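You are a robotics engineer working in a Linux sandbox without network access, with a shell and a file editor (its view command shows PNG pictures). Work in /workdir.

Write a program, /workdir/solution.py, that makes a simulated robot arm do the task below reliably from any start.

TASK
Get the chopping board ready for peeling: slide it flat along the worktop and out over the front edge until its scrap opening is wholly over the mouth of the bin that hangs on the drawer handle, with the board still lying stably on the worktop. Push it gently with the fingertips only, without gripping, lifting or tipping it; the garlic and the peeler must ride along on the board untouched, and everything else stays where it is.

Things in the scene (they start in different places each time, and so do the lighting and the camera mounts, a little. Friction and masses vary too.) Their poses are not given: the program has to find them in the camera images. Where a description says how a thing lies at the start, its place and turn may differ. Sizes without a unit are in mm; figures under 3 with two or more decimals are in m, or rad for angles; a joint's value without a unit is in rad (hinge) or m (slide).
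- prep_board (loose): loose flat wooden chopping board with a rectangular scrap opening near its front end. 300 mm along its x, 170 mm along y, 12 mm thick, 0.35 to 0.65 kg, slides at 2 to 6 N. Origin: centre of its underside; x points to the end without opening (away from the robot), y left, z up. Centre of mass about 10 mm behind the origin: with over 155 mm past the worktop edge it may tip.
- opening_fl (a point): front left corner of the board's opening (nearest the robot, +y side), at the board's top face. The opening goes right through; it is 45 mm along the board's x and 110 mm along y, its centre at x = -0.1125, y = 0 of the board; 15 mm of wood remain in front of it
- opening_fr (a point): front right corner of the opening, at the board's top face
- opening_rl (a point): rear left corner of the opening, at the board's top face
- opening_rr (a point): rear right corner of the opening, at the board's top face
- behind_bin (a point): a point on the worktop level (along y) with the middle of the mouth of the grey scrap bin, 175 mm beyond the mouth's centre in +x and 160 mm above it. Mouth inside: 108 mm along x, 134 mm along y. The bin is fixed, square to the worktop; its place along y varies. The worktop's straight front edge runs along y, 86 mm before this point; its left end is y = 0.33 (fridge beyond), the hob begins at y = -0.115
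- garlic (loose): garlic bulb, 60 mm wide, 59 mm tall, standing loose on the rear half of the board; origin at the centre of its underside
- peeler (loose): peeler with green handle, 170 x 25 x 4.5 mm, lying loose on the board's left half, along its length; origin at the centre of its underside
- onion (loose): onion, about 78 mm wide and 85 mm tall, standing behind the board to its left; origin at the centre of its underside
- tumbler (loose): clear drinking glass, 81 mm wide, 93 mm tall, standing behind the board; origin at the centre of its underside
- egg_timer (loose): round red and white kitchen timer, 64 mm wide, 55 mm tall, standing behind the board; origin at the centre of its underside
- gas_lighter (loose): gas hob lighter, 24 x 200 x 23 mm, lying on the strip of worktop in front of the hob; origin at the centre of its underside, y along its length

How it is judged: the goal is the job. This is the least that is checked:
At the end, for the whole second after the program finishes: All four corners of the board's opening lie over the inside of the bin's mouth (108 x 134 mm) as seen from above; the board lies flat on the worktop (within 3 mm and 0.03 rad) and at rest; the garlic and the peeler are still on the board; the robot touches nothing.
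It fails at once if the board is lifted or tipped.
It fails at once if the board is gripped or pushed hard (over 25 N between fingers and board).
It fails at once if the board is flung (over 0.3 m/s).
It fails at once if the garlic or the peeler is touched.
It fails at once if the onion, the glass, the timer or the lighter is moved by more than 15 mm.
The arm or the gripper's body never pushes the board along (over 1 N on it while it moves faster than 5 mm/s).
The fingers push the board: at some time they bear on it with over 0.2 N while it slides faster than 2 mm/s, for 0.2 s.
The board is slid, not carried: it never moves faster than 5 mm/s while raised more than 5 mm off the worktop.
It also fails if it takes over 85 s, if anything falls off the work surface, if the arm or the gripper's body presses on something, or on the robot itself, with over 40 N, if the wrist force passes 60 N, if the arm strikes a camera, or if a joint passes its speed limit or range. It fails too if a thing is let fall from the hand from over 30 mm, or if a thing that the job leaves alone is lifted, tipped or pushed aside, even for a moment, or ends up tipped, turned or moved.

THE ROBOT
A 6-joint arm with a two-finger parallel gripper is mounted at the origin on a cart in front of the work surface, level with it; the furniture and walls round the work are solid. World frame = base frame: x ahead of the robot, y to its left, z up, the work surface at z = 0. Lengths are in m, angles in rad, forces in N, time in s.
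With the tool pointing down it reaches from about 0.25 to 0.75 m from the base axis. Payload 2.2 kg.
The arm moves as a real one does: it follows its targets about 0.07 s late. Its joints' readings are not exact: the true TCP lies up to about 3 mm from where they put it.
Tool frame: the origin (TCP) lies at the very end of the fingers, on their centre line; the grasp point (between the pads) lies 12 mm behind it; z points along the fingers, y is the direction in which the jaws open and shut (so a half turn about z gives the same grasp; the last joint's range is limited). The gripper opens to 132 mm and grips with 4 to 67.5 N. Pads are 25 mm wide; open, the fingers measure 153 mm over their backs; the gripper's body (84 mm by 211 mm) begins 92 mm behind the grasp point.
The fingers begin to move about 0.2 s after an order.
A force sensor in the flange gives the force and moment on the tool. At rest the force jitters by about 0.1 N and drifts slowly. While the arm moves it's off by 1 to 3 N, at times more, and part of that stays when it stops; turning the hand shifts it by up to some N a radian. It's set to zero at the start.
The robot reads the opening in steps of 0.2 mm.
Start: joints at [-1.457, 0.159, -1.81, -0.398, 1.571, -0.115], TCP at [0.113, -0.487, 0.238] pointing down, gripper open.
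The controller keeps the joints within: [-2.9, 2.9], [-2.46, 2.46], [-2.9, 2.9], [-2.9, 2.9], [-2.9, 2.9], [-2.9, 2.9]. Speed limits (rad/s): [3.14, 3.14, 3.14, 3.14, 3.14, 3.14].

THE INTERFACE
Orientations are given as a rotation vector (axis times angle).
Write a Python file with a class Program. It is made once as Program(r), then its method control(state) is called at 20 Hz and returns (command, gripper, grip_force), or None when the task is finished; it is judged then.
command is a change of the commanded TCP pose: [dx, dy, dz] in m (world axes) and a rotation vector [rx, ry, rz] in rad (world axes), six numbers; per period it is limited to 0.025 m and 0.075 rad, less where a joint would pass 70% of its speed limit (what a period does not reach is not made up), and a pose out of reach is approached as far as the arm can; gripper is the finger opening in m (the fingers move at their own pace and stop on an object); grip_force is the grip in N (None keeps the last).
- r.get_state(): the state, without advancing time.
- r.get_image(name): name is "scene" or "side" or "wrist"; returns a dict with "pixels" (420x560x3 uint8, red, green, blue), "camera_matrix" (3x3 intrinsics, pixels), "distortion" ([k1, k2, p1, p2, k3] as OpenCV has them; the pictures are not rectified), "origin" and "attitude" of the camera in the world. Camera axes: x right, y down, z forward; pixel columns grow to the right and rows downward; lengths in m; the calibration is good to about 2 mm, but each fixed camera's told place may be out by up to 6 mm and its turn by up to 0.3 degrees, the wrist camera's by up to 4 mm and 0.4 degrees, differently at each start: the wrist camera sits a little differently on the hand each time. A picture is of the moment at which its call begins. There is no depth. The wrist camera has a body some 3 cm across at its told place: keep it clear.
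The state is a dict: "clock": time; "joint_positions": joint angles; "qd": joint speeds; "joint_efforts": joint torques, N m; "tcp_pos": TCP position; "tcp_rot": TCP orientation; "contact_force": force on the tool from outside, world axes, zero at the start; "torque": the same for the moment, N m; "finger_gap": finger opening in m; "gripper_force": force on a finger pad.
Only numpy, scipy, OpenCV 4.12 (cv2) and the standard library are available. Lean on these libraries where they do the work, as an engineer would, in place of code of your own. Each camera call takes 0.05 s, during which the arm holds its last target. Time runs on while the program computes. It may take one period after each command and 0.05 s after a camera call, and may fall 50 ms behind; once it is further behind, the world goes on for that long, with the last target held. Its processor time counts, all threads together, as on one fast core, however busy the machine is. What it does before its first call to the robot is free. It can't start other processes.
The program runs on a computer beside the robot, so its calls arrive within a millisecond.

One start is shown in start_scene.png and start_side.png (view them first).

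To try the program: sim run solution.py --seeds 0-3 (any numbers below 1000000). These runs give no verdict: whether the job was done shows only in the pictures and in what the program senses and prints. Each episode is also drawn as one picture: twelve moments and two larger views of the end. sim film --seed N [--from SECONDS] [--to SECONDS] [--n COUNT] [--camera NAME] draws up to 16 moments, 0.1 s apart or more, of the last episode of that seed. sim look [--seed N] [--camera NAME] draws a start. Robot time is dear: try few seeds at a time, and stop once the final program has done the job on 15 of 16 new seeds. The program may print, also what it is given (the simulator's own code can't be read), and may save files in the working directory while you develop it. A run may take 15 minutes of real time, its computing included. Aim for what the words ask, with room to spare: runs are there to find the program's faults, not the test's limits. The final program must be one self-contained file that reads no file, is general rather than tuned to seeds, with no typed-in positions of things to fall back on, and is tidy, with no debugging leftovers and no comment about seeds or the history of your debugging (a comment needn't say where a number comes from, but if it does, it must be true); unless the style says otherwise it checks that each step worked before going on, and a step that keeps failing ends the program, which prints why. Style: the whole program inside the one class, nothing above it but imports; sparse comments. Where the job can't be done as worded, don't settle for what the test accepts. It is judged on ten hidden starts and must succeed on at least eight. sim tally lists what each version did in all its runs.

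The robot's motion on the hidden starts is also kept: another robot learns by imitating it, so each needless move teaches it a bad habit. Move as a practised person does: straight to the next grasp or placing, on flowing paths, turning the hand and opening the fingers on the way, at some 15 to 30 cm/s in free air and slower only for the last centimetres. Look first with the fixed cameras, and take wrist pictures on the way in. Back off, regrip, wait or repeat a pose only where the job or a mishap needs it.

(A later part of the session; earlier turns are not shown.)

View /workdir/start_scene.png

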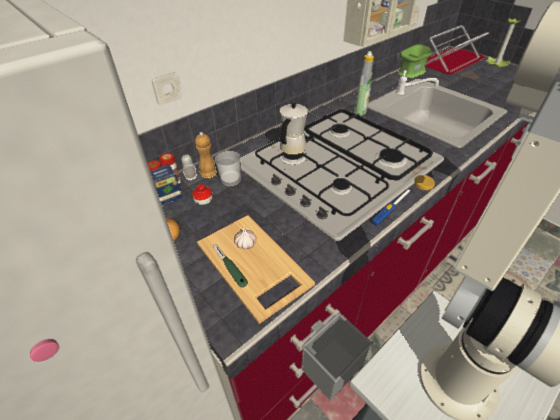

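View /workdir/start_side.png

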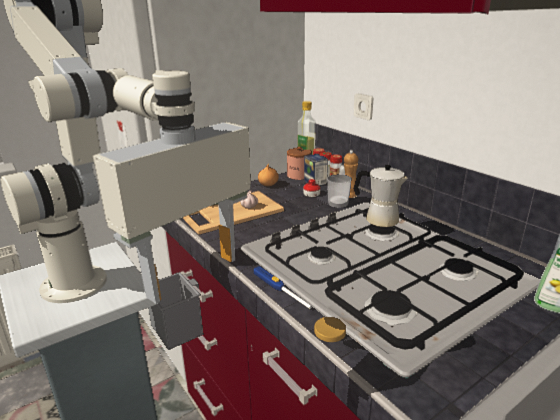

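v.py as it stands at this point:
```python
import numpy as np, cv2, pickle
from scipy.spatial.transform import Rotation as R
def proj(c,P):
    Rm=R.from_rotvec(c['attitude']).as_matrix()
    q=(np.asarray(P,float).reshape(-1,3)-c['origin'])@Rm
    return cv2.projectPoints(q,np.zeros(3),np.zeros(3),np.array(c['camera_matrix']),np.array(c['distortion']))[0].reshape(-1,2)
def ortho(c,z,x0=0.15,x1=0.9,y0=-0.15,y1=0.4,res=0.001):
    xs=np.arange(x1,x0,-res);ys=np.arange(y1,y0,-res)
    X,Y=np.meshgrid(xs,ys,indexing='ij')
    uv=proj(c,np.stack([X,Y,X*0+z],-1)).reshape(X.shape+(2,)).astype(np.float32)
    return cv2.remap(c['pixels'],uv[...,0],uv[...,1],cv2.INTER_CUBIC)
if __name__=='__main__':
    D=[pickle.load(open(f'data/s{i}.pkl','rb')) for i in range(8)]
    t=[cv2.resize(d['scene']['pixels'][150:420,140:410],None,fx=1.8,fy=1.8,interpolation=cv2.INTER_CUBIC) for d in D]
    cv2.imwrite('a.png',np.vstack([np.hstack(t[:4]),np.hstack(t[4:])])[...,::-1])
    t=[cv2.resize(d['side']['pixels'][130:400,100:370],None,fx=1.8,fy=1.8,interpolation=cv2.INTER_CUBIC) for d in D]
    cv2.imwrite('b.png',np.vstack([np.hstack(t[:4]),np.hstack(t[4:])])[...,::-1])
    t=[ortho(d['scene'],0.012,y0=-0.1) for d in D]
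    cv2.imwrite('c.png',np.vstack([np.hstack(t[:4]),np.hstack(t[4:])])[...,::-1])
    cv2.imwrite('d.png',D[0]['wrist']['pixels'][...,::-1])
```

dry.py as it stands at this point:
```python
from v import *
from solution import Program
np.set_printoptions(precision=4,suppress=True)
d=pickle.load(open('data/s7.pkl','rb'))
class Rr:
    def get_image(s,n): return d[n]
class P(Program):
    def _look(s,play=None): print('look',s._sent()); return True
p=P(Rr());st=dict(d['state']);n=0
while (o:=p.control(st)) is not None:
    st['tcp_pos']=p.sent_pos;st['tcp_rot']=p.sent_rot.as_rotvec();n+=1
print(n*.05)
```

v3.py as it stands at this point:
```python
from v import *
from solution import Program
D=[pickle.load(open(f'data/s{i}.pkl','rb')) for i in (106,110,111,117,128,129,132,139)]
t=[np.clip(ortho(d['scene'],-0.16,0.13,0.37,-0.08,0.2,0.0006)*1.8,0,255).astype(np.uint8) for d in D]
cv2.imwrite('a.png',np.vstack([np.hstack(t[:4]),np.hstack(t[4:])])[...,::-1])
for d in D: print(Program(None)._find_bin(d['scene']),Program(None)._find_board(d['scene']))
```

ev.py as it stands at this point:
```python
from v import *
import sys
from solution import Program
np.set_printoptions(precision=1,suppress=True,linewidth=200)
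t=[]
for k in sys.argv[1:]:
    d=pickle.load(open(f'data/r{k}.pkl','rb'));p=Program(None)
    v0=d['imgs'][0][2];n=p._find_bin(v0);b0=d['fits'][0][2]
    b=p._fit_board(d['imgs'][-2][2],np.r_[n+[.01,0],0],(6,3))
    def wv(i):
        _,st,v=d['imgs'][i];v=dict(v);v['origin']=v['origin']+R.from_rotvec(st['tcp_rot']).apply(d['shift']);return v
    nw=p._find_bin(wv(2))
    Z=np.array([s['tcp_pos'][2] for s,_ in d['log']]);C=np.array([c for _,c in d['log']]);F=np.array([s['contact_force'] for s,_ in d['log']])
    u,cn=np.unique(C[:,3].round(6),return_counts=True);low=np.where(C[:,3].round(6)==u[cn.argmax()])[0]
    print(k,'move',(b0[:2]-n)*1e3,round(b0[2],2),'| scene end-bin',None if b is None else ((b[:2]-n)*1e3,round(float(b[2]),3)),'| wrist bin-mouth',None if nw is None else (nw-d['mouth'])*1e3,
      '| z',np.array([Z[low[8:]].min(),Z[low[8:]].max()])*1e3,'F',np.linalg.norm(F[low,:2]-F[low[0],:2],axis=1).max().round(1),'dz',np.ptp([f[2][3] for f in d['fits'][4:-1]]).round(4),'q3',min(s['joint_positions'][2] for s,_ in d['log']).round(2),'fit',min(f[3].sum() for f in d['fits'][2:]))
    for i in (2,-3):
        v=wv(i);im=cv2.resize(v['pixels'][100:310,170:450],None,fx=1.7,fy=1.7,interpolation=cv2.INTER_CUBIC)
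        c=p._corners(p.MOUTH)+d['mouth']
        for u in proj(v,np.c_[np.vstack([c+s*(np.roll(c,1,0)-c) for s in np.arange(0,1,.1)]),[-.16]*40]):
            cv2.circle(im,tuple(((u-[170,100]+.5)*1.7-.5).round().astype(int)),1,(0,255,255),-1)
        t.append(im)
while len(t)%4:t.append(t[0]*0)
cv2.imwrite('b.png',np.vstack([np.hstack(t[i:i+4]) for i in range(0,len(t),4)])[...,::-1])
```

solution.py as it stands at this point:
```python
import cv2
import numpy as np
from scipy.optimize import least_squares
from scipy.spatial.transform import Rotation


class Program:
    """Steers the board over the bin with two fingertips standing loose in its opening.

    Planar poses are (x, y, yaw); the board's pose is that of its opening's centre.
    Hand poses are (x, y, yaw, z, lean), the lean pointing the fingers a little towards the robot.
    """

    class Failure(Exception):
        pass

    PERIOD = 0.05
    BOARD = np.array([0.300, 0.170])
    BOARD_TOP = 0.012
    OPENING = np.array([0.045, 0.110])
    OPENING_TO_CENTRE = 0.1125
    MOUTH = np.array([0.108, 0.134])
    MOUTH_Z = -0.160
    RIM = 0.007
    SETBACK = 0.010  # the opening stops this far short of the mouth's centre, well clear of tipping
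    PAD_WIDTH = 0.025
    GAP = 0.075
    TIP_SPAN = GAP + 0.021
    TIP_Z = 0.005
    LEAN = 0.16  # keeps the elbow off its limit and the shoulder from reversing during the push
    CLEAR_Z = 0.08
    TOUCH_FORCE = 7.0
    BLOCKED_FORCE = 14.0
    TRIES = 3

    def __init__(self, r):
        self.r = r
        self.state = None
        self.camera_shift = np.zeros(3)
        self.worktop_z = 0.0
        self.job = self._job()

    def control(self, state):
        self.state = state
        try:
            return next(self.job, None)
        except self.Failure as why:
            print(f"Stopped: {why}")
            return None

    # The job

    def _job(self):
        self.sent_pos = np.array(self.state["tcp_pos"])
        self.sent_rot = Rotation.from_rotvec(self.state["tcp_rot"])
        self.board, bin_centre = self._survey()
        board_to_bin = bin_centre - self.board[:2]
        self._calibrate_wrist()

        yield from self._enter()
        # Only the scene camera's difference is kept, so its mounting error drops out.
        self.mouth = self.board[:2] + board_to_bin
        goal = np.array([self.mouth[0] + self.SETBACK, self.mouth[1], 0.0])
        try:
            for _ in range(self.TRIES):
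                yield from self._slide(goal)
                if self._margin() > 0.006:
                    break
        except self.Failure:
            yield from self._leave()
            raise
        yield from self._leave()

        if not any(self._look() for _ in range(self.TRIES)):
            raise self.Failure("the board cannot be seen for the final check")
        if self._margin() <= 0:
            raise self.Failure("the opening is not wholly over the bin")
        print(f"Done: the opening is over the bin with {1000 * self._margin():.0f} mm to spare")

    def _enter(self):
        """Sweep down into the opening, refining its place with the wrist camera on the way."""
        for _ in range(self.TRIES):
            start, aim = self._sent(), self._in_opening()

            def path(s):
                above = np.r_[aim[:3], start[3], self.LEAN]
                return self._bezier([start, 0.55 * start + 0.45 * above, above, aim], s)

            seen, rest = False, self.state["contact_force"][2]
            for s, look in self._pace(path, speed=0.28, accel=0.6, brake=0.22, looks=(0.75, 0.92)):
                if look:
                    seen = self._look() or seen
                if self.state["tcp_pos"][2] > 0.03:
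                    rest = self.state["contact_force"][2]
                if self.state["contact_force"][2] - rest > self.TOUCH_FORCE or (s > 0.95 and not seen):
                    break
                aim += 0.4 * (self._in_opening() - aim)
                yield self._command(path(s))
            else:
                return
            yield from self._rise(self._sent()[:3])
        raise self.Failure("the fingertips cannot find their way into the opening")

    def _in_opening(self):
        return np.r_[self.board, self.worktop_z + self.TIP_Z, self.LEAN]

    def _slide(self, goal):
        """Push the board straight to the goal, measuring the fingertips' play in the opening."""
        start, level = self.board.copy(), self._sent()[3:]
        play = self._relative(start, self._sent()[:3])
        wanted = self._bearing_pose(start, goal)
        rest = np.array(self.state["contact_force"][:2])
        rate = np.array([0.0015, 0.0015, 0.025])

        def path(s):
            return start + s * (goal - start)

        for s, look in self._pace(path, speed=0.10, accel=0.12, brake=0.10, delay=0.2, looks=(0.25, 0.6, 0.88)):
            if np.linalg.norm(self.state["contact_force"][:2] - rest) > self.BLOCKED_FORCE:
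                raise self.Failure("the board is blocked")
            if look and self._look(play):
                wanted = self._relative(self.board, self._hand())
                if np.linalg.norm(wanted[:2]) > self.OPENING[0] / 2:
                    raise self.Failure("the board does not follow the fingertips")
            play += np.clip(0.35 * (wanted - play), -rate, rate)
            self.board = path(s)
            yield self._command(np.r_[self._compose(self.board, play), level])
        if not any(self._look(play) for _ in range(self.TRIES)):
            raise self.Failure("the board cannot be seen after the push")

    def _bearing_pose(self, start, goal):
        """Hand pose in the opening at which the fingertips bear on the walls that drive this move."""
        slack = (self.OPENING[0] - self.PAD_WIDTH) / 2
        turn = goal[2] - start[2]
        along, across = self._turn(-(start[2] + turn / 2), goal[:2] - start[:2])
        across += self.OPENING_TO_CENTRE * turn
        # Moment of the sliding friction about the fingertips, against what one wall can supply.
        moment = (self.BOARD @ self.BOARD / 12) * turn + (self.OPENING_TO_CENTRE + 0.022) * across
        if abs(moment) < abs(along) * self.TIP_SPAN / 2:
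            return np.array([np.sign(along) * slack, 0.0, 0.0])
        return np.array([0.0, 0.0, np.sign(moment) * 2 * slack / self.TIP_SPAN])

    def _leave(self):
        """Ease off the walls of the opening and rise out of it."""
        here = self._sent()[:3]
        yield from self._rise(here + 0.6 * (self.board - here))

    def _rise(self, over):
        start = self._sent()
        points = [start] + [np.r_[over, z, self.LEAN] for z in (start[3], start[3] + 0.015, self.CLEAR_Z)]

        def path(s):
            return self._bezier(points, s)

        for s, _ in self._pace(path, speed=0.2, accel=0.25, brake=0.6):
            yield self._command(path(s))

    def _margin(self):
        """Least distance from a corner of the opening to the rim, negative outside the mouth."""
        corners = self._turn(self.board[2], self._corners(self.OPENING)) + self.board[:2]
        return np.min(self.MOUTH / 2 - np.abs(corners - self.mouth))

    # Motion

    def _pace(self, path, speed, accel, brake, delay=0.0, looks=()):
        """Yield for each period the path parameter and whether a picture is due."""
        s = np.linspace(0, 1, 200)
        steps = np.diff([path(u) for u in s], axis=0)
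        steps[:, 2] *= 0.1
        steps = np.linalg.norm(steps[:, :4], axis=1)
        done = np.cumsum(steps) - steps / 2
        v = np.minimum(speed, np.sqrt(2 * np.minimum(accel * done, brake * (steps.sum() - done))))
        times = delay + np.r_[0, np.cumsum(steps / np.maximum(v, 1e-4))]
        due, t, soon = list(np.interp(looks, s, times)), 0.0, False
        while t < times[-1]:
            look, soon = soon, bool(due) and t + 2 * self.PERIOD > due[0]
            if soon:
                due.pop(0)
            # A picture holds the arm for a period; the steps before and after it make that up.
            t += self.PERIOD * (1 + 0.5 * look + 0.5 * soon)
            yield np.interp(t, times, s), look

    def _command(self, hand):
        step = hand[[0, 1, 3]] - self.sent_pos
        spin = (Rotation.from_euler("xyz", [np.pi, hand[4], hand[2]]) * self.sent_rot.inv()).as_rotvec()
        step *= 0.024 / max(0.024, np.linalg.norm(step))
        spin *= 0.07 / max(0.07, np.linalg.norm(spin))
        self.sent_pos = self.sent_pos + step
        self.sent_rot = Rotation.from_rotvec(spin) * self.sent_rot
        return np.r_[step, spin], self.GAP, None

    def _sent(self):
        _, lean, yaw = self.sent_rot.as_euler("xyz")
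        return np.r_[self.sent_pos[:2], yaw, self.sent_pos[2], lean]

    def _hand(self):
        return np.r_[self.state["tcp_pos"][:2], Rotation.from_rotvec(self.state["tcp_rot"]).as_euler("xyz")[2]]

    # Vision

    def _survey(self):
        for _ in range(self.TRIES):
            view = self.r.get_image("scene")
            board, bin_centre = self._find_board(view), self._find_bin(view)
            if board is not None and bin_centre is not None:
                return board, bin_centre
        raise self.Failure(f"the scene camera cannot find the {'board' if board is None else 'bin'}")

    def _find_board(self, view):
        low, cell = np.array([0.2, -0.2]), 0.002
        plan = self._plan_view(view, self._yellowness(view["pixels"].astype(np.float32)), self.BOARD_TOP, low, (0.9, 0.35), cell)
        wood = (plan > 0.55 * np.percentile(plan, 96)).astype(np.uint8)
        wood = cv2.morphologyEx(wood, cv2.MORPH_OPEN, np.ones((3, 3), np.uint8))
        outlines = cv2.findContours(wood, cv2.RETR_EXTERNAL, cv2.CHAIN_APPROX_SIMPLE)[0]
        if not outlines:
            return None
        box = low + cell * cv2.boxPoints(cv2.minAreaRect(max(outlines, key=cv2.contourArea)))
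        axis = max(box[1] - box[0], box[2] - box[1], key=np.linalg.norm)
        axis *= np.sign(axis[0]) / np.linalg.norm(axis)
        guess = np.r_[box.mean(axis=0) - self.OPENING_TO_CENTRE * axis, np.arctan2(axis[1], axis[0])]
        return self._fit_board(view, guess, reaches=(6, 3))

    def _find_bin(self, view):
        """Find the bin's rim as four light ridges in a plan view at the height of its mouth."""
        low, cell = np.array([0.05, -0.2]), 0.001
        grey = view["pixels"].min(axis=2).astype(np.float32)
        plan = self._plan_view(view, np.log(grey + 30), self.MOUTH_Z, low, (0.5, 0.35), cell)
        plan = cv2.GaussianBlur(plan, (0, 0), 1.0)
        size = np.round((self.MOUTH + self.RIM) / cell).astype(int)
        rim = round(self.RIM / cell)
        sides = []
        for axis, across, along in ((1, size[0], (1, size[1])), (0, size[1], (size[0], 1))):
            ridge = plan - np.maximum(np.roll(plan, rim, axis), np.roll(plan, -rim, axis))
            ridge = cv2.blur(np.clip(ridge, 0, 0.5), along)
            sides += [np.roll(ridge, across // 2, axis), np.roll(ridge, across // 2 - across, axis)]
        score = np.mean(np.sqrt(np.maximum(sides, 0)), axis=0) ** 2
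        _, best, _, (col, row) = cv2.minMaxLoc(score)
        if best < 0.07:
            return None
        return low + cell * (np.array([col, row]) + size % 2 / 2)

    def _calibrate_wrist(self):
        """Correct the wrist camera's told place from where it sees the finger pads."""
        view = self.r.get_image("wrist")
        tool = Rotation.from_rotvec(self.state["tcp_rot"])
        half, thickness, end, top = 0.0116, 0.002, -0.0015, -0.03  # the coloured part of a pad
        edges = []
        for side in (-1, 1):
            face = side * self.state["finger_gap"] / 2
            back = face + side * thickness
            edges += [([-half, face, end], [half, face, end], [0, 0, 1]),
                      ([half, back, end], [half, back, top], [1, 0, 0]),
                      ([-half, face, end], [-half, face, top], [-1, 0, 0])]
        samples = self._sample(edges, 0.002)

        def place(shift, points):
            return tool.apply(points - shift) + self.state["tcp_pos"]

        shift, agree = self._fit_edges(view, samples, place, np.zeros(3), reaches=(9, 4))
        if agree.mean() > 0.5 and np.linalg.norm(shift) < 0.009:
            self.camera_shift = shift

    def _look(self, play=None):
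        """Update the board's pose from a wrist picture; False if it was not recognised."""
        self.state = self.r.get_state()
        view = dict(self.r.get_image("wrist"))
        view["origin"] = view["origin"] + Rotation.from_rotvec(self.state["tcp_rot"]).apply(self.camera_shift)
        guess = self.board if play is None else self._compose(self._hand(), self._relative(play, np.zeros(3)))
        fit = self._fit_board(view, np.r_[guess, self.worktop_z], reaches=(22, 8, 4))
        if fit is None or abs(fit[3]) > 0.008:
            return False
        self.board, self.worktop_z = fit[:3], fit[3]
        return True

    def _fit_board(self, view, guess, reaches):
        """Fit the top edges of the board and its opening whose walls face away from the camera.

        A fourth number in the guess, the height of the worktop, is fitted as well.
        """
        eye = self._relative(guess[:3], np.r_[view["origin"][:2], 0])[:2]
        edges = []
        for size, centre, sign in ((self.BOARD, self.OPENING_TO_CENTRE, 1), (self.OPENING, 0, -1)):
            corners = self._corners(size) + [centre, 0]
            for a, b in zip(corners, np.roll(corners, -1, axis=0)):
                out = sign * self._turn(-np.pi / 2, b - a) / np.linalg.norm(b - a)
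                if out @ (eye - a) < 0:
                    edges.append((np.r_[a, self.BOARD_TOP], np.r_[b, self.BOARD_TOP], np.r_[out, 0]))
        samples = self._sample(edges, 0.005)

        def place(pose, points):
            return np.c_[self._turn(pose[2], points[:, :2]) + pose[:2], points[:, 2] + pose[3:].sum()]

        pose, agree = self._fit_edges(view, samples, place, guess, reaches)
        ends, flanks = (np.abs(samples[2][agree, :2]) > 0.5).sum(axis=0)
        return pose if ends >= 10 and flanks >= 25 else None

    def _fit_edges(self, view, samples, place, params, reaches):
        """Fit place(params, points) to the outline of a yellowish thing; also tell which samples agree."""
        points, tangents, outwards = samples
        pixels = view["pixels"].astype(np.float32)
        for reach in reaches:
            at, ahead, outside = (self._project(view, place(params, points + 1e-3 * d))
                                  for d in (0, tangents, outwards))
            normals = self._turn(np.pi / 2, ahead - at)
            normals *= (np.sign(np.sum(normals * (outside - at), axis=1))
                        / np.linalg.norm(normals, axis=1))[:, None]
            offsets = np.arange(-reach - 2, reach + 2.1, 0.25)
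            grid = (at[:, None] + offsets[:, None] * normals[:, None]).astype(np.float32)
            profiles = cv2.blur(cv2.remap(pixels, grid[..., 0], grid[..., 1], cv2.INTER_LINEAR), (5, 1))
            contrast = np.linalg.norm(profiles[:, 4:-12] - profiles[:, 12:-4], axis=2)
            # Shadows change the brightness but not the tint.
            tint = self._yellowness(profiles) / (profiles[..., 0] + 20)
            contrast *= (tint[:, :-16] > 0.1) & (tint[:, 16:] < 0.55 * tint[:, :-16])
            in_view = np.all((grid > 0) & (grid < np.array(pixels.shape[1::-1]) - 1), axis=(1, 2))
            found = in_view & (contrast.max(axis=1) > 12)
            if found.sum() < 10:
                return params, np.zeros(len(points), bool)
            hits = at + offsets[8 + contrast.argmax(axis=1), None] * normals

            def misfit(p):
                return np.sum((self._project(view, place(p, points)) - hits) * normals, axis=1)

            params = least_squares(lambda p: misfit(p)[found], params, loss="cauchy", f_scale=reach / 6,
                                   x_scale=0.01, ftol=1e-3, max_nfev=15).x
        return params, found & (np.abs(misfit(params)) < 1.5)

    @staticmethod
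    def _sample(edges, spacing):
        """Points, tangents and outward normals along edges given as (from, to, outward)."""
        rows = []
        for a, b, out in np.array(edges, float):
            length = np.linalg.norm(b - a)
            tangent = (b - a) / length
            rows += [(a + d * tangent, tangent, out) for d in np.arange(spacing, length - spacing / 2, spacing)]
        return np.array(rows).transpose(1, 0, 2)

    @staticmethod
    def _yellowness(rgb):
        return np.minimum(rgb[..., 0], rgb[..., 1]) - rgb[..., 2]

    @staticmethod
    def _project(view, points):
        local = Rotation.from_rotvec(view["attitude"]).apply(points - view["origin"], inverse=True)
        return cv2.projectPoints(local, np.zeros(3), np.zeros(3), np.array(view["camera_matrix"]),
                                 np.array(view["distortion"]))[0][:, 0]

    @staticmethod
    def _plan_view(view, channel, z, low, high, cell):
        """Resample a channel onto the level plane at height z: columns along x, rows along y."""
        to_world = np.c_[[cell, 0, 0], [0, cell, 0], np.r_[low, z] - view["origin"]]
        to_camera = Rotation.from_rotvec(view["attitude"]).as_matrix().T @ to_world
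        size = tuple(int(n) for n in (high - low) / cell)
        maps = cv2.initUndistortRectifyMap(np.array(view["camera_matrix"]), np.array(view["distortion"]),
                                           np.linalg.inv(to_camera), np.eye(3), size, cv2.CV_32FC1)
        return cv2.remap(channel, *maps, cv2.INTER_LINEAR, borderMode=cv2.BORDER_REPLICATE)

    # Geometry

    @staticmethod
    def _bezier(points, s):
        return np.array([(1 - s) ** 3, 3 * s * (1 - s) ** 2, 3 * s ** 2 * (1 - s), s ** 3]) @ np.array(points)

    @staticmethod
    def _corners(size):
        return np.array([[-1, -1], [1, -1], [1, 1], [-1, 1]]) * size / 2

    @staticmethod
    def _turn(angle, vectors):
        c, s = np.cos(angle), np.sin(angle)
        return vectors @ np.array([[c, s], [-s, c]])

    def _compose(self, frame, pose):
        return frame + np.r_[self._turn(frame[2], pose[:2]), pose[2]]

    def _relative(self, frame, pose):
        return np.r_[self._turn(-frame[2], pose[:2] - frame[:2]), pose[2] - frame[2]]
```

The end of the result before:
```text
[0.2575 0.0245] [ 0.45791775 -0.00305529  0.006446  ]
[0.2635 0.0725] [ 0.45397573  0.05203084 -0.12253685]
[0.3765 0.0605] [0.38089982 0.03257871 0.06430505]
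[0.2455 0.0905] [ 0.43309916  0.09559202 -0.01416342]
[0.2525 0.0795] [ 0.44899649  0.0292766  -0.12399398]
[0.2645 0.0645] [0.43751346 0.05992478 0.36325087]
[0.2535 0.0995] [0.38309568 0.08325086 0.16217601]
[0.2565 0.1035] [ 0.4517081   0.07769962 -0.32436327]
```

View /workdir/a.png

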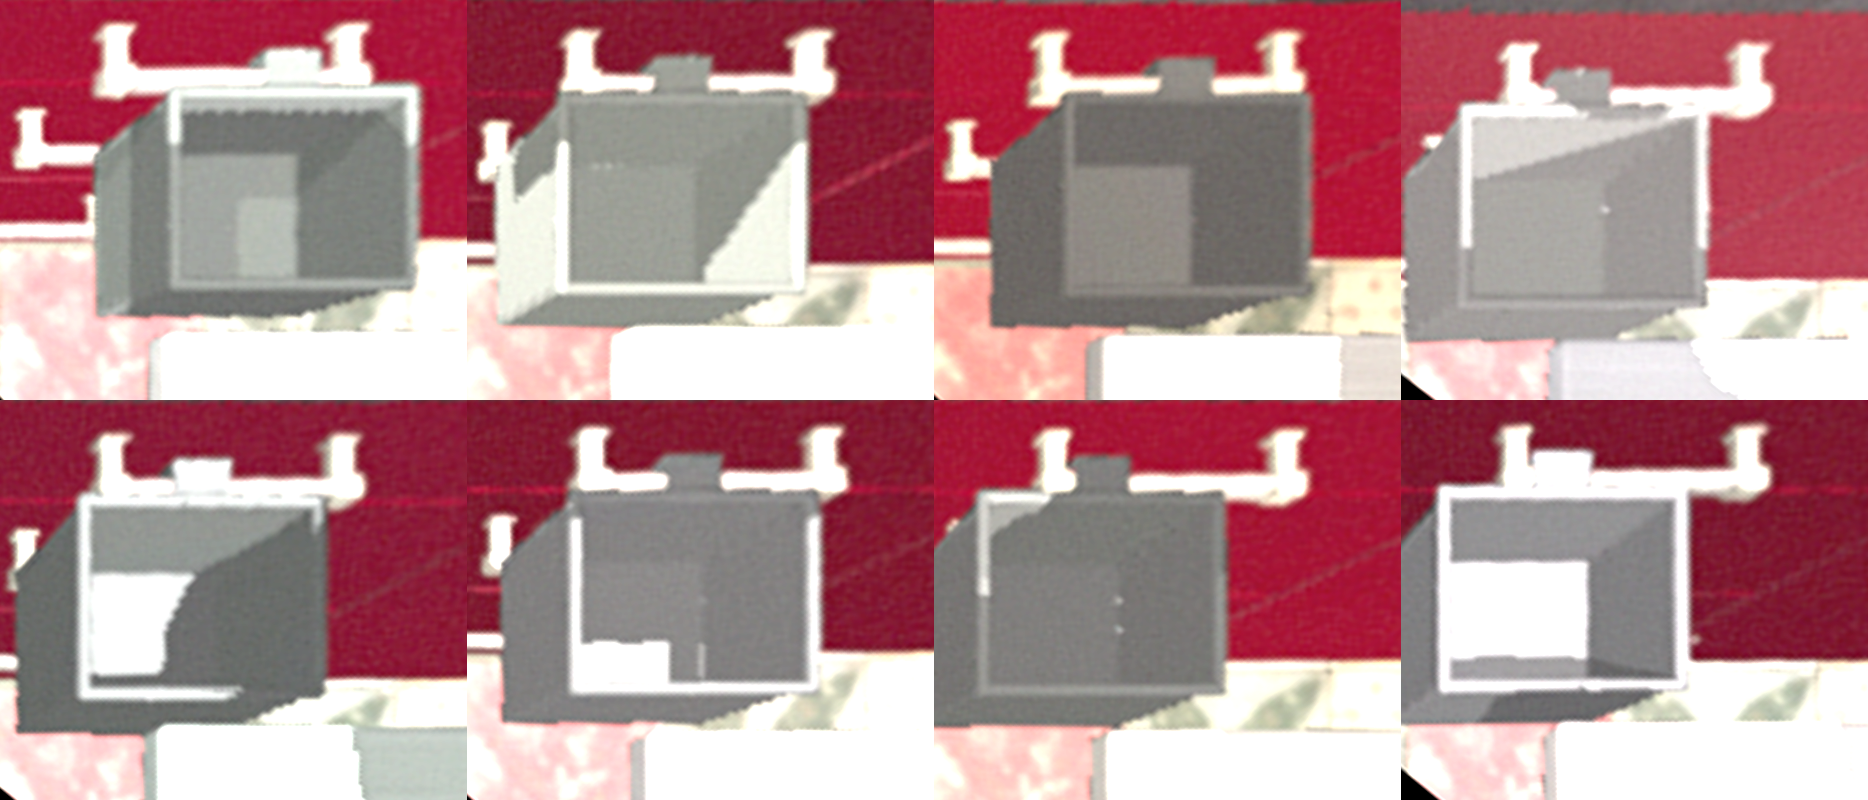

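```bash
cd /workdir; python3 - <<'E'
s=open('solution.py').read()
def rep(a,b):
    global s
    assert s.count(a)==1,a
    s=s.replace(a,b)
def between(a,b,new):
    global s
    i=s.index(a);j=s.index(b,i);s=s[:i]+new+s[j:]
between("    def _find_board","    def _calibrate_wrist",'''    def _find_board(self, view):
        """Match the board's shape to the wood in a plan view, then fit its edges."""
        low, cell = np.array([0.1, -0.3]), 0.004
        plan = self._plan_view(view, self.BOARD_TOP, low, (0.95, 0.45), cell)
        wood = np.clip(self._tint(plan), 0.05, 0.2)
        cells = cell * np.moveaxis(np.mgrid[-45:46, -45:46][::-1], 0, 2)
        matches = []
        for yaw in np.arange(-0.8, 0.81, 0.04):
            local = self._turn(-yaw, cells)
            shape = (np.all(np.abs(local) < self.BOARD / 2, axis=2)
                     & np.any(np.abs(local + [self.OPENING_TO_CENTRE, 0]) > self.OPENING / 2, axis=2))
            shape = shape.astype(np.float32)
            _, score, _, spot = cv2.minMaxLoc(cv2.matchTemplate(wood, shape, cv2.TM_CCOEFF))
            matches.append((score, *(low + cell * np.array(spot) - cells[0, 0]), yaw))
        centre = np.array(max(matches)[1:])
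        guess = self._compose(centre, np.array([-self.OPENING_TO_CENTRE, 0, 0]))
        return self._fit_board(view, guess, reaches=(7, 3))

    def _find_bin(self, view):
        """Find the edges of the bin's rim around a grey inside, in a plan view at the height of its mouth."""
        low, cell = np.array([0.05, -0.2]), 0.001
        plan = cv2.GaussianBlur(self._plan_view(view, self.MOUTH_Z, low, (0.5, 0.35), cell), (0, 0), 1.0)
        inner, outer = (np.round(size / cell).astype(int) for size in (self.MOUTH, self.MOUTH + 2 * self.RIM))
        shade, sides = np.log(plan + 30), []
        for xy, axis in ((0, 1), (1, 0)):
            # The root lets the faint edges of a rim in shadow count beside the strong ones.
            edge = np.sqrt(np.linalg.norm(np.gradient(shade, axis=axis), axis=2))
            edge = cv2.blur(edge, (1, inner[1]) if xy == 0 else (inner[0], 1))
            sides += [np.roll(edge, way * outer[xy] // 2, axis) + 0.5 * np.roll(edge, way * inner[xy] // 2, axis)
                      for way in (-1, 1)]
        grey = np.ptp(plan, axis=2) < 0.2 * plan.max(axis=2)
        clutter = cv2.blur(np.sqrt(np.abs(cv2.Laplacian(shade[..., 1], -1))), tuple(inner - 10))
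        score = (np.prod(sides, axis=0) ** 0.25 - clutter) * (cv2.blur(np.float32(grey), tuple(outer)) > 0.9)
        _, best, _, spot = cv2.minMaxLoc(score)
        self.dbg = score
        return low + cell * np.array(spot) if best > 0.1 else None

''')
rep("def _plan_view(view, channel, z,","def _plan_view(view, z,")
rep("Resample a channel onto","Resample the picture onto")
rep("cv2.remap(channel, *maps",'cv2.remap(view["pixels"].astype(np.float32), *maps')
between("    def _yellowness","    @staticmethod\n    def _project",'''    def _tint(rgb):
        """How yellow a colour is, whether in light or in shadow."""
        return (np.minimum(rgb[..., 0], rgb[..., 1]) - rgb[..., 2]) / (rgb[..., 0] + 20)

''')
rep('''            # Shadows change the brightness but not the tint.
            tint = self._yellowness(profiles) / (profiles[..., 0] + 20)
''','''            tint = self._tint(profiles)
''')
open('solution.py','w').write(s)
E
cat > calib.py <<'E'
from v import *
refs=[pickle.load(open(f'data/s{i}.pkl','rb'))['scene'] for i in (0,3,5,111)]
sift=cv2.SIFT_create(contrastThreshold=.02);K=np.array(refs[0]['camera_matrix']);Dd=np.array(refs[0]['distortion'])
def feat(im):
    k,d=sift.detectAndCompute(cv2.cvtColor(im,cv2.COLOR_RGB2GRAY),None);return np.array([p.pt for p in k]),d
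F=[]
for c in refs:
    u,d=feat(c['pixels']);ray=R.from_rotvec(c['attitude']).apply(np.c_[cv2.undistortPoints(u[:,None],K,Dd)[:,0],np.ones(len(u))])
    P=c['origin']+ray*((.01-c['origin'][2])/ray[:,2])[:,None];m=(P[:,0]>.33)&(P[:,0]<.95)&(P[:,1]<.33)&(P[:,1]>-1.6);F.append((P[m],d[m]))
out={}
for i in range(40):
    im=cv2.imread(f'pics/look_{i+1}.png')[...,::-1].copy();u,d=feat(im);A=[];B=[]
    for P,e in F:
        for a,b in cv2.BFMatcher().knnMatch(e,d,k=2):
            if a.distance<.75*b.distance:A.append(P[a.queryIdx]);B.append(u[a.trainIdx])
    ok,r,t,inl=cv2.solvePnPRansac(np.array(A),np.array(B),K,Dd,reprojectionError=2,iterationsCount=1000,flags=cv2.SOLVEPNP_SQPNP)
    r,t=cv2.solvePnPRefineLM(np.array(A)[inl[:,0]],np.array(B)[inl[:,0]],K,Dd,r,t)
    Rc=R.from_rotvec(r.ravel()).inv();out[100+i]=dict(pixels=im,camera_matrix=K,distortion=Dd,origin=-Rc.apply(t.ravel()),attitude=Rc.as_rotvec())
for i in list(range(8))+[106,110,111,117,128,129,132,139]: out[i]=pickle.load(open(f'data/s{i}.pkl','rb'))['scene']
pickle.dump(out,open('data/scenes.pkl','wb'))
E
python3 calib.py
cat > t4.py <<'E'
from v import *
import time
from solution import Program
np.set_printoptions(precision=4,suppress=True)
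S=pickle.load(open('data/scenes.pkl','rb'));t=[]
for k,v in sorted(S.items()):
    p=Program(None);t0=time.process_time();n=p._find_bin(v);t1=time.process_time();b=p._find_board(v);t2=time.process_time()
    sc=getattr(p,'dbg',np.zeros((9,9),'f')).copy();_,best,_,sp=cv2.minMaxLoc(sc);cv2.circle(sc,sp,4,0,-1);near=sc.max();cv2.circle(sc,sp,25,0,-1)
    print(k,n,b,round(best,3),round(near,3),round(sc.max(),3),round(t1-t0,3),round(t2-t1,3))
    im=v['pixels'].copy()
    if n is not None: cv2.polylines(im,[(proj(v,np.c_[p._corners(p.MOUTH)+n,[-.16]*4])*16).round().astype(int)],True,(0,255,255),1,cv2.LINE_AA,4)
    if b is not None: cv2.polylines(im,[(proj(v,np.c_[p._turn(b[2],p._corners(p.OPENING))+b[:2],[.012]*4])*16).round().astype(int)],True,(0,255,255),1,cv2.LINE_AA,4)
    t.append(cv2.resize(im[215:405,220:400],None,fx=1.38,fy=1.38))
cv2.imwrite('a.png',np.vstack([np.hstack(t[i:i+8]) for i in range(0,48,8)])[...,::-1])
E
OMP_NUM_THREADS=1 python3 t4.py
```

View /workdir/a.png

```text
0 [0.25  0.015] [ 0.4469  0.0658 -0.1819] 0.408 0.343 0.243 0.072 0.044
1 [0.258 0.086] [0.4304 0.0654 0.1769] 0.478 0.428 0.236 0.058 0.041
2 [0.253 0.082] [ 0.3825  0.0837 -0.1791] 0.486 0.415 0.255 0.053 0.043
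3 [0.258 0.065] [0.405  0.0772 0.0892] 0.463 0.429 0.281 0.057 0.041
4 [0.253 0.083] [ 0.405   0.113  -0.1471] 0.447 0.391 0.251 0.053 0.041
5 [0.259 0.1  ] [ 0.4454  0.1074 -0.2149] 0.505 0.435 0.294 0.054 0.04
6 [0.26  0.102] [ 0.4573  0.036  -0.036 ] 0.484 0.388 0.245 0.057 0.042
7 [0.251 0.055] [ 0.3922  0.1603 -0.0185] 0.487 0.436 0.366 0.053 0.04
100 [0.259 0.064] [ 0.4066  0.138  -0.089 ] 0.505 0.415 0.3 0.051 0.041
101 [0.256 0.012] [0.4098 0.0887 0.1723] 0.503 0.428 0.27 0.054 0.04
102 [0.253 0.061] [ 0.3807  0.0929 -0.0914] 0.458 0.4 0.273 0.053 0.039
103 [0.257 0.092] [0.3865 0.0254 0.1618] 0.523 0.435 0.24 0.052 0.041
104 [0.262 0.081] [ 0.4087  0.1529 -0.1645] 0.485 0.425 0.235 0.055 0.043
105 [0.255 0.039] [0.4154 0.1532 0.1417] 0.445 0.401 0.334 0.056 0.044
106 [0.258 0.024] [ 0.4578 -0.0031  0.0063] 0.373 0.341 0.283 0.051 0.039
107 [0.252 0.019] [0.4539 0.0622 0.0114] 0.486 0.403 0.267 0.05 0.04
108 [0.262 0.022] [ 0.4582  0.0502 -0.0771] 0.443 0.383 0.269 0.05 0.04
109 [0.259 0.028] [ 0.4483  0.0889 -0.2119] 0.39 0.336 0.323 0.053 0.04
110 [0.255 0.072] [ 0.454   0.0521 -0.1227] 0.43 0.406 0.238 0.053 0.043
111 [0.254 0.048] [0.3809 0.0326 0.0643] 0.319 0.28 0.233 0.055 0.041
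112 [0.26  0.083] [ 0.3865  0.1325 -0.2128] 0.458 0.385 0.306 0.051 0.039
113 [0.258 0.023] [0.3827 0.0332 0.0508] 0.489 0.414 0.257 0.049 0.04
114 [0.253 0.018] [ 0.4243 -0.0072  0.0133] 0.499 0.424 0.241 0.05 0.04
115 [0.254 0.025] [0.4218 0.0393 0.0703] 0.434 0.378 0.245 0.059 0.039
116 [0.258 0.097] [0.3875 0.09   0.1972] 0.494 0.411 0.279 0.055 0.045
117 [0.245 0.09 ] [ 0.4331  0.0956 -0.014 ] 0.357 0.33 0.25 0.052 0.043
118 [0.261 0.046] [ 0.4602  0.0986 -0.1478] 0.464 0.397 0.326 0.05 0.04
119 [0.257 0.072] [ 0.4627  0.1176 -0.1452] 0.477 0.414 0.295 0.049 0.04
120 [0.256 0.028] [0.4269 0.0219 0.14  ] 0.498 0.424 0.249 0.05 0.04
121 [0.251 0.052] [ 0.4498  0.0405 -0.062 ] 0.413 0.398 0.222 0.049 0.043
122 [0.259 0.023] [ 0.4336  0.0907 -0.1341] 0.476 0.404 0.28 0.05 0.04
123 [0.253 0.033] [ 0.4346  0.0855 -0.1086] 0.429 0.4 0.258 0.049 0.04
124 [0.25  0.039] [0.4633 0.0574 0.056 ] 0.44 0.384 0.298 0.048 0.041
125 [0.257 0.084] [ 0.4322  0.0567 -0.1057] 0.447 0.396 0.242 0.049 0.039
126 [0.264 0.047] [0.3784 0.0892 0.2171] 0.453 0.39 0.354 0.048 0.04
127 [0.253 0.051] [0.3831 0.0249 0.179 ] 0.379 0.337 0.233 0.05 0.04
128 [0.252 0.079] [ 0.449   0.0293 -0.1244] 0.405 0.371 0.258 0.049 0.039
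129 [0.255 0.063] [0.4375 0.0599 0.3633] 0.479 0.425 0.275 0.051 0.042
130 [0.258 0.027] [ 0.4367  0.0431 -0.0407] 0.482 0.408 0.236 0.052 0.039
131 [0.257 0.022] [ 0.4168  0.0684 -0.2221] 0.496 0.446 0.255 0.049 0.041
132 [0.254 0.099] [0.3831 0.0832 0.1623] 0.394 0.331 0.256 0.052 0.039
133 [0.251 0.068] [ 0.4668  0.0462 -0.1248] 0.385 0.362 0.258 0.052 0.038
134 [0.259 0.041] [0.4577 0.0176 0.053 ] 0.417 0.361 0.27 0.054 0.039
135 [0.258 0.096] [0.4563 0.0631 0.1563] 0.399 0.358 0.228 0.057 0.039
136 [0.257 0.056] [ 0.3839  0.0376 -0.055 ] 0.47 0.426 0.263 0.056 0.039
137 [0.252 0.059] [0.4462 0.095  0.1377] 0.463 0.423 0.316 0.057 0.04
138 [0.25  0.044] [0.4401 0.122  0.2895] 0.367 0.335 0.297 0.055 0.042
139 [0.257 0.103] [ 0.4516  0.0777 -0.3243] 0.504 0.419 0.268 0.056 0.039
```

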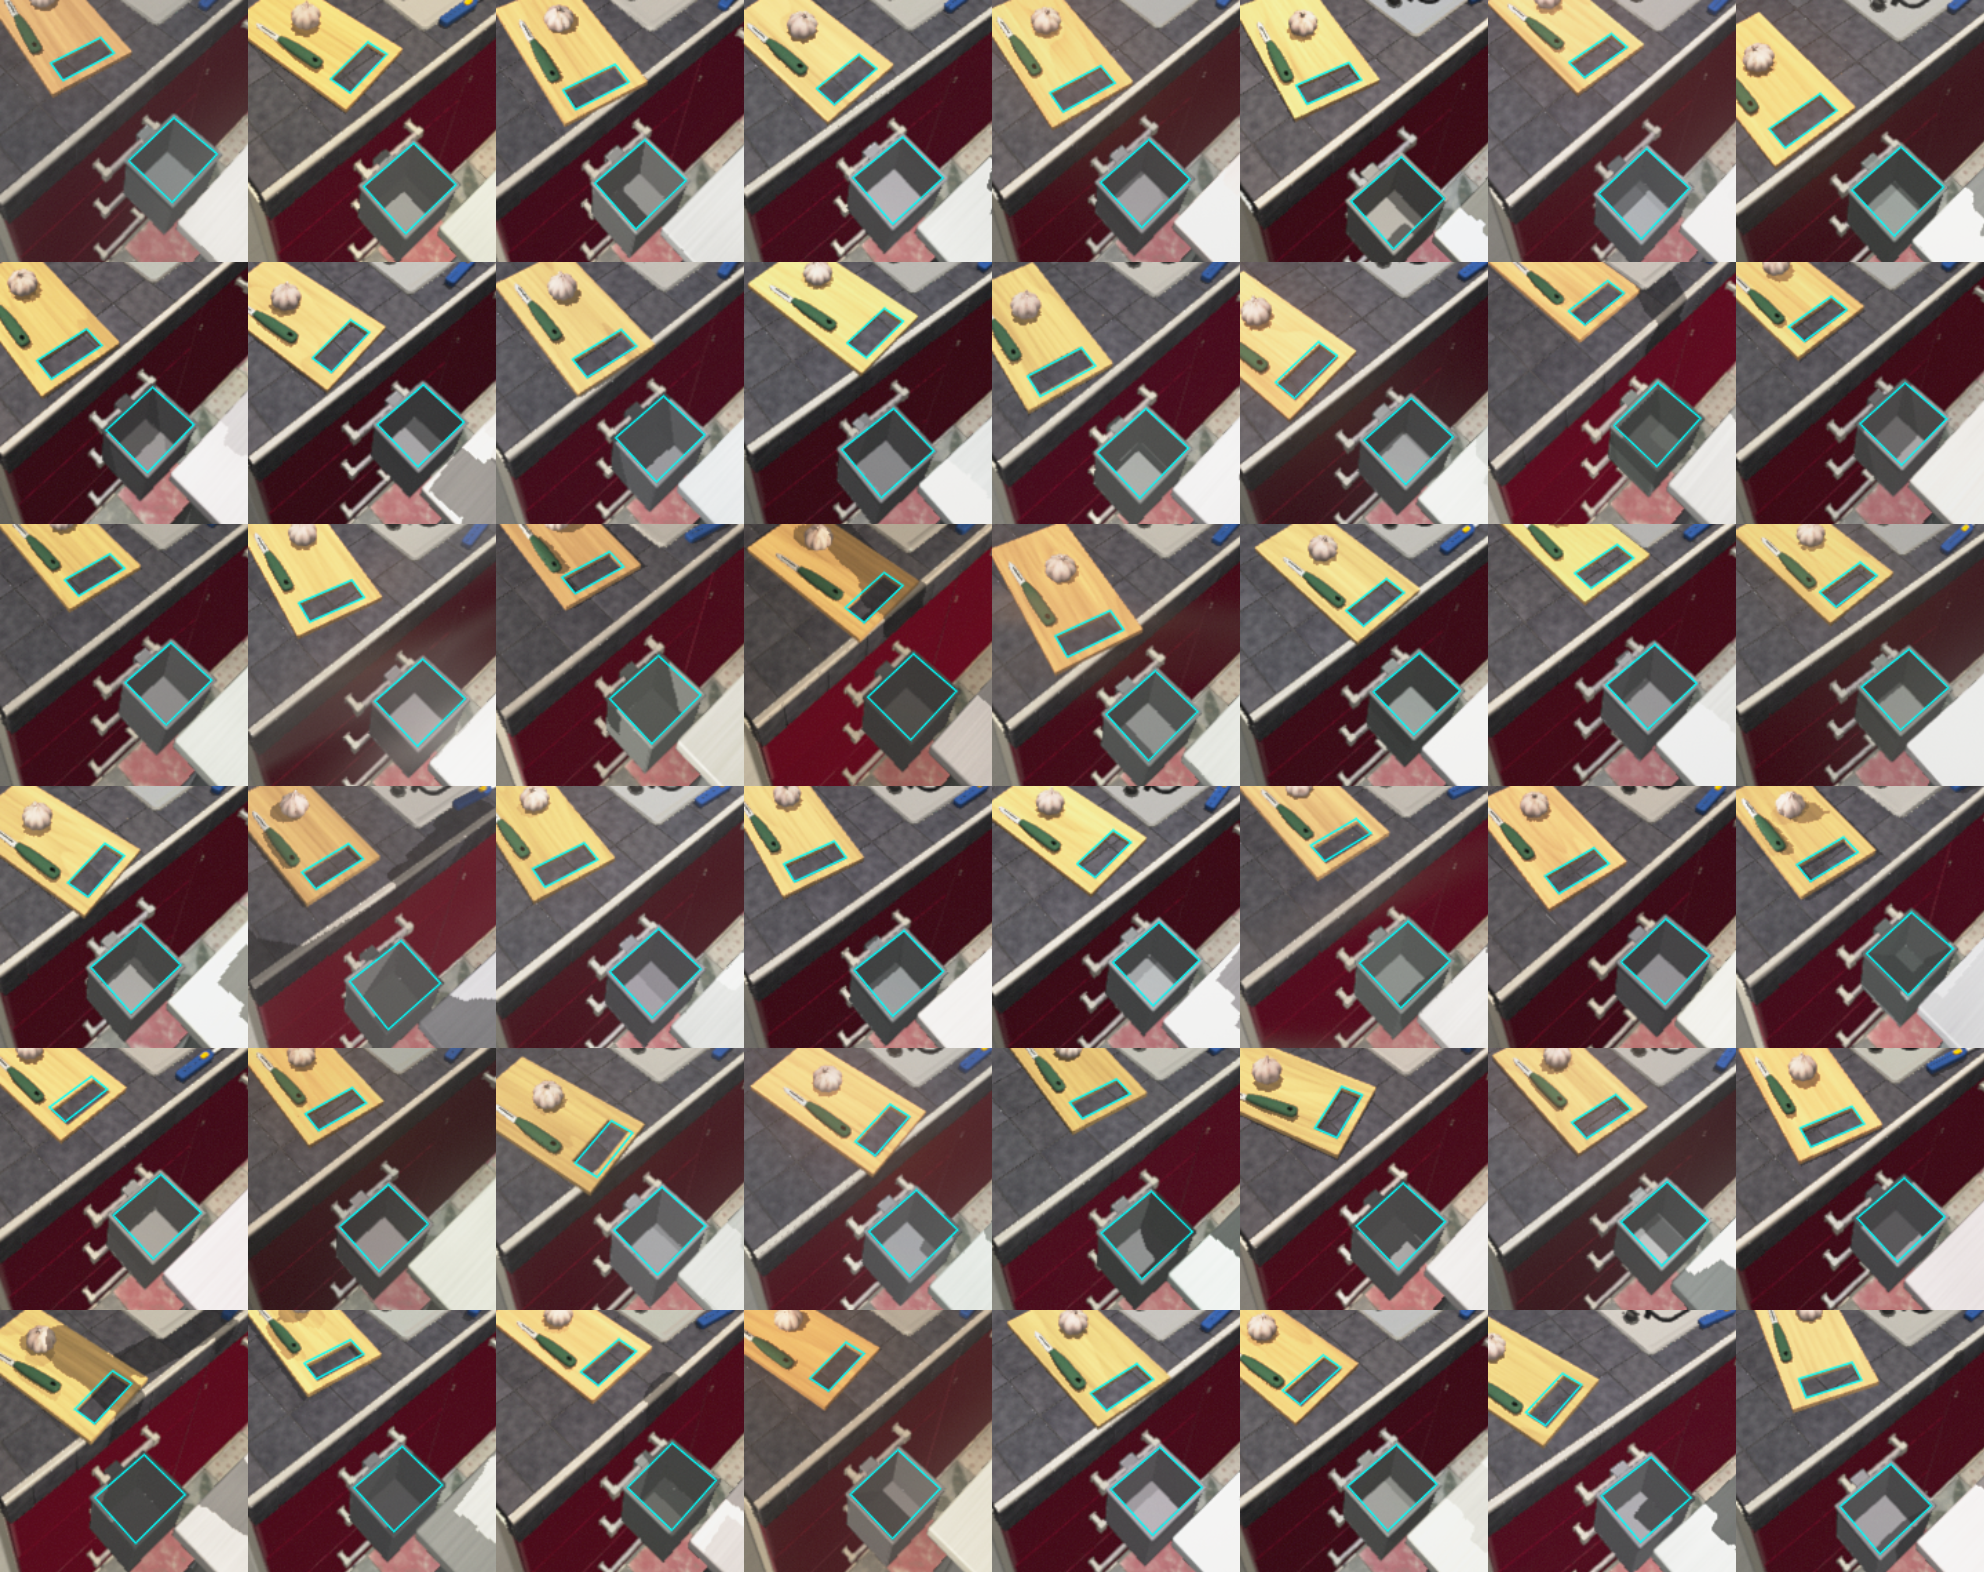

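```bash
cd /workdir; cat > t5.py <<'E'
from v import *
from solution import Program
np.set_printoptions(precision=3,suppress=True)
S=pickle.load(open('data/scenes.pkl','rb'));o=[]
for k,v in sorted(S.items()):
    p=Program(None);n=p._find_bin(v)
    sc=p.dbg.copy();_,best,_,sp=cv2.minMaxLoc(sc);cv2.circle(sc,sp,25,0,-1);_,b2,_,s2=cv2.minMaxLoc(sc)
    pl=p._plan_view(v,-.16,n-[.05,.06],n+[.05,.06],.002);sat=np.ptp(pl,axis=2)/pl.max(2)
    o.append((round(best-b2,3),k,round(best,3),round(b2,3),n,np.array(s2)*.001+[.05,-.2],np.percentile(sat,90).round(2)))
for x in sorted(o,key=lambda x:x[0])[:14]:print(*x)
print(sorted(float(x[-1]) for x in o)[-5:], min(x[2] for x in o), max(x[3] for x in o))
pickle.dump({x[1]:x[4] for x in o},open('bins_new.pkl','wb'))
E
python3 t5.py; cp bins_new.pkl bins_old.pkl
```

```text
0.067 109 0.39 0.323 [0.259 0.028] [ 0.465 -0.163] 0.1
0.071 138 0.367 0.297 [0.25  0.044] [ 0.49  -0.165] 0.03
0.087 111 0.319 0.233 [0.254 0.048] [0.113 0.032] 0.09
0.09 106 0.373 0.283 [0.258 0.024] [ 0.434 -0.168] 0.05
0.099 126 0.453 0.354 [0.264 0.047] [ 0.495 -0.179] 0.02
0.107 117 0.357 0.25 [0.245 0.09 ] [ 0.448 -0.165] 0.05
0.112 105 0.445 0.334 [0.255 0.039] [ 0.487 -0.163] 0.03
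0.121 7 0.487 0.366 [0.251 0.055] [ 0.466 -0.166] 0.04
0.127 133 0.385 0.258 [0.251 0.068] [ 0.463 -0.166] 0.02
0.137 132 0.394 0.256 [0.254 0.099] [ 0.441 -0.175] 0.05
0.138 118 0.464 0.326 [0.261 0.046] [ 0.467 -0.169] 0.04
0.142 124 0.44 0.298 [0.25  0.039] [ 0.483 -0.16 ] 0.09
0.146 127 0.379 0.233 [0.253 0.051] [0.459 0.243] 0.03
0.147 128 0.405 0.258 [0.252 0.079] [0.465 0.241] 0.04
[0.07999999821186066, 0.09000000357627869, 0.09000000357627869, 0.10000000149011612, 0.11999999731779099] 0.319 0.366
```

```bash
cd /workdir; python3 - <<'E'
s=open('solution.py').read()
def rep(a,b):
    global s
    assert s.count(a)==1,a
    s=s.replace(a,b)
def between(a,b,new):
    global s
    i=s.index(a);j=s.index(b,i);s=s[:i]+new+s[j:]
rep("        self.dbg = score\n","")
rep("def _find_bin(self, view):","def _find_bin(self, view, before_x):")
rep("(0.5, 0.35), cell), (0, 0), 1.0)","(before_x, 0.35), cell), (0, 0), 1.0)")
rep("""        _, best, _, spot = cv2.minMaxLoc(score)
        return low + cell * np.array(spot) if best > 0.1 else None""","""        _, best, _, spot = cv2.minMaxLoc(score[:, :-outer[0] // 2])
        return low + cell * np.array(spot) if best > 0.25 else None""")
rep("""            board, bin_centre = self._find_board(view), self._find_bin(view)
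            if board is not None and bin_centre is not None:
""","""            board = self._find_board(view)
            bin_centre = None if board is None else self._find_bin(view, before_x=board[0])
            if bin_centre is not None:
""")
rep("TIP_Z = 0.005\n","TIP_Z = 0.0055\n")
rep("        self.worktop_z = 0.0\n","")
rep("self.worktop_z + self.TIP_Z","self.TIP_Z")
between("    def _look(","    def _fit_board",'''    def _look(self):
        """Update the board's pose from a wrist picture; False if it was not recognised."""
        tool = Rotation.from_rotvec(self.state["tcp_rot"])
        view = dict(self.r.get_image("wrist"))
        view["origin"] = view["origin"] + tool.apply(self.camera_shift)
        fit = self._fit_board(view, np.r_[self.board, 0.0], reaches=(22, 8, 4))
        if fit is None or abs(fit[3]) > 0.012:
            return False
        self.board = fit[:3]
        return True

''')
rep("A fourth number in the guess, the height of the worktop, is fitted as well.","A fourth number in the guess, an error in height, is fitted as well.")
rep("""            self.camera_shift = shift
""","""            self.camera_shift = shift
        else:
            print("The finger pads were not recognised; using the wrist camera's told place")
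""")
between("        try:\n            for _ in range(self.TRIES):","    def _enter",'''        try:
            for _ in range(self.TRIES):
                yield from self._slide(goal)
                if self._arrived(goal, tolerance=0.005):
                    break
        except self.Failure:
            yield from self._rise(self.board)
            raise
        yield from self._rise(self.board)

        if not any(self._look() for _ in range(self.TRIES)):
            raise self.Failure("the board cannot be seen for the final check")
        if not self._arrived(goal, tolerance=0.010):
            raise self.Failure("the board does not lie with its opening over the bin")
        print(f"Done: the opening is over the bin with {1000 * self._margin():.0f} mm to spare")

''')
rep('''                if self.state["contact_force"][2] - rest > self.TOUCH_FORCE or (s > 0.95 and not seen):
''','''                elif not seen or self.state["contact_force"][2] - rest > self.TOUCH_FORCE:
''')
between("        for s, look in self._pace(path, speed=0.10","    def _bearing_pose",'''        delay = max(0.15, self.PERIOD * np.max(np.abs(wanted - play) / rate) - 0.2)
        for s, look in self._pace(path, speed=0.10, accel=0.12, brake=0.10, delay=delay, looks=(0.25, 0.6, 0.88)):
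            self.board = self._compose(self._hand(), self._relative(play, np.zeros(3)))
            if np.linalg.norm(self.state["contact_force"][:2] - rest) > self.BLOCKED_FORCE:
                raise self.Failure("the board is blocked")
            if look and self._look():
                wanted = self._relative(self.board, self._hand())
                if np.linalg.norm(wanted[:2]) > self.OPENING[0] / 2:
                    raise self.Failure("the board does not follow the fingertips")
            play += np.clip(0.35 * (wanted - play), -rate, rate)
            yield self._command(np.r_[self._compose(path(s), play), level])
        if not any(self._look() for _ in range(self.TRIES)):
            raise self.Failure("the board cannot be seen after the push")

''')
between("    def _leave","        start = self._sent()\n        points",'''    def _rise(self, over):
        """Ease across to a planar pose, off any wall of the opening, and rise clear of the board."""
''')
rep("    def _margin(self):",'''    def _arrived(self, goal, tolerance):
        return np.linalg.norm(self.board[:2] - goal[:2]) < tolerance and self._margin() > 0.011 - tolerance

    def _margin(self):''')
open('solution.py','w').write(s)
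s=open('ev.py').read().replace("p._find_bin(v0)","p._find_bin(v0,d['fits'][0][2][0])").replace("p._find_bin(wv(2))","None").replace("'| wrist bin-mouth',None if nw is None else (nw-d['mouth'])*1e3,","")
open('ev.py','w').write(s)
E
sed -i 's/def _look(s,play=None): print(.look.,s._sent()); return True/def _look(s): print("look",s._sent(),s.board); return True/' dry.py; python3 dry.py
cat > t6.py <<'E'
from v import *
from solution import Program
np.set_printoptions(precision=4,suppress=True)
S=pickle.load(open('data/scenes.pkl','rb'));old=pickle.load(open('bins_old.pkl','rb'))
class Rr:
    def __init__(s,d): s.d=d
    def get_image(s,n): return s.d[n]
print(max(np.abs(Program(Rr({'scene':v}))._survey()[1]-old[k]).max() for k,v in S.items()))
for i in (106,110,111,117,128,129,132,139):
    d=pickle.load(open(f'data/s{i}.pkl','rb'));p=Program(Rr(d));p.state=d['state'];fe=p._fit_edges
    def w(*a,**k):
        o=fe(*a,**k);print(i,o[0]*1e3,o[1].mean());return o
    p._fit_edges=w;p._calibrate_wrist()
E
python3 t6.py; cat solution.py tail.py > dev.py; sim run dev.py --seeds 111; sim run dev.py --seeds 129;  sim run dev.py --seeds 138; sim run dev.py --seeds 113
```

```text
look [ 0.366   0.0996 -0.1428  0.1402  0.1452] [ 0.3922  0.1603 -0.0185]
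look [ 0.3892  0.1535 -0.0324  0.0576  0.1583] [ 0.3922  0.1603 -0.0185]
look [ 0.3588  0.1336 -0.222   0.0055  0.16  ] [ 0.3588  0.1336 -0.0138]
look [ 0.3121  0.096  -0.2154  0.0055  0.16  ] [ 0.3121  0.096  -0.0072]
look [ 0.2777  0.0684 -0.2105  0.0055  0.16  ] [ 0.2777  0.0684 -0.0024]
look [ 0.261   0.055  -0.2082  0.0055  0.16  ] [ 0.2613  0.0552 -0.    ]
look [ 0.2613  0.0552 -0.      0.08    0.16  ] [ 0.2613  0.0552 -0.    ]
Done: the opening is over the bin with 12 mm to spare
7.25
0.0
106 [-1.319  -0.0476  1.0218] 0.9594594594594594
110 [1.4687 0.178  1.8334] 0.8513513513513513
111 [-0.2228 -0.7337 -0.4157] 0.9594594594594594
117 [-2.6957 -0.1695 -3.765 ] 0.9594594594594594
128 [-3.4704 -1.7793  0.0127] 0.972972972972973
129 [ 0.9091  1.9696 -2.2039] 0.9594594594594594
132 [-1.0246 -1.1599  1.0894] 0.9459459459459459
139 [1.1126 0.8873 1.5362] 0.9594594594594594
seed 111: ran (8.1 s)
  peaks (forces smoothed over 0.04 s; joint_speed as a share of its limit): {'wrist_N': 3.96, 'joint_speed': 0.38}
  printed:
    Done: the opening is over the bin with 12 mm to spare
    key 412045 start [0.381 0.033 0.064] end [ 0.2696  0.0489 -0.0021] mouth [0.2589 0.0492]
seed 111 drawn, picture: /workdir/pics/film_26_111.png
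1 run
seed 129: ran (8.9 s)
  peaks (forces smoothed over 0.04 s; joint_speed as a share of its limit): {'wrist_N': 4.01, 'joint_speed': 0.38}
  printed:
    Done: the opening is over the bin with 12 mm to spare
    key 449278 start [0.437 0.06  0.363] end [0.2659 0.0689 0.0003] mouth [0.2559 0.0685]
seed 129 drawn, picture: /workdir/pics/film_27_129.png
1 run
seed 138: ran (9.3 s)
  peaks (forces smoothed over 0.04 s; joint_speed as a share of its limit): {'wrist_N': 4.02, 'joint_speed': 0.41}
  printed:
    Done: the opening is over the bin with 12 mm to spare
    key 145567 start [0.432 0.118 0.285] end [0.2692 0.043  0.0006] mouth [0.2581 0.0434]
seed 138 drawn, picture: /workdir/pics/film_28_138.png
1 run
seed 113: ran (8.1 s)
  peaks (forces smoothed over 0.04 s; joint_speed as a share of its limit): {'wrist_N': 3.99, 'joint_speed': 0.39}
  printed:
    Done: the opening is over the bin with 11 mm to spare
    key 177671 start [0.38  0.035 0.049] end [2.682e-01 2.320e-02 2.000e-04] mouth [0.2581 0.0242]
seed 113 drawn, picture: /workdir/pics/film_29_113.png
1 run
```

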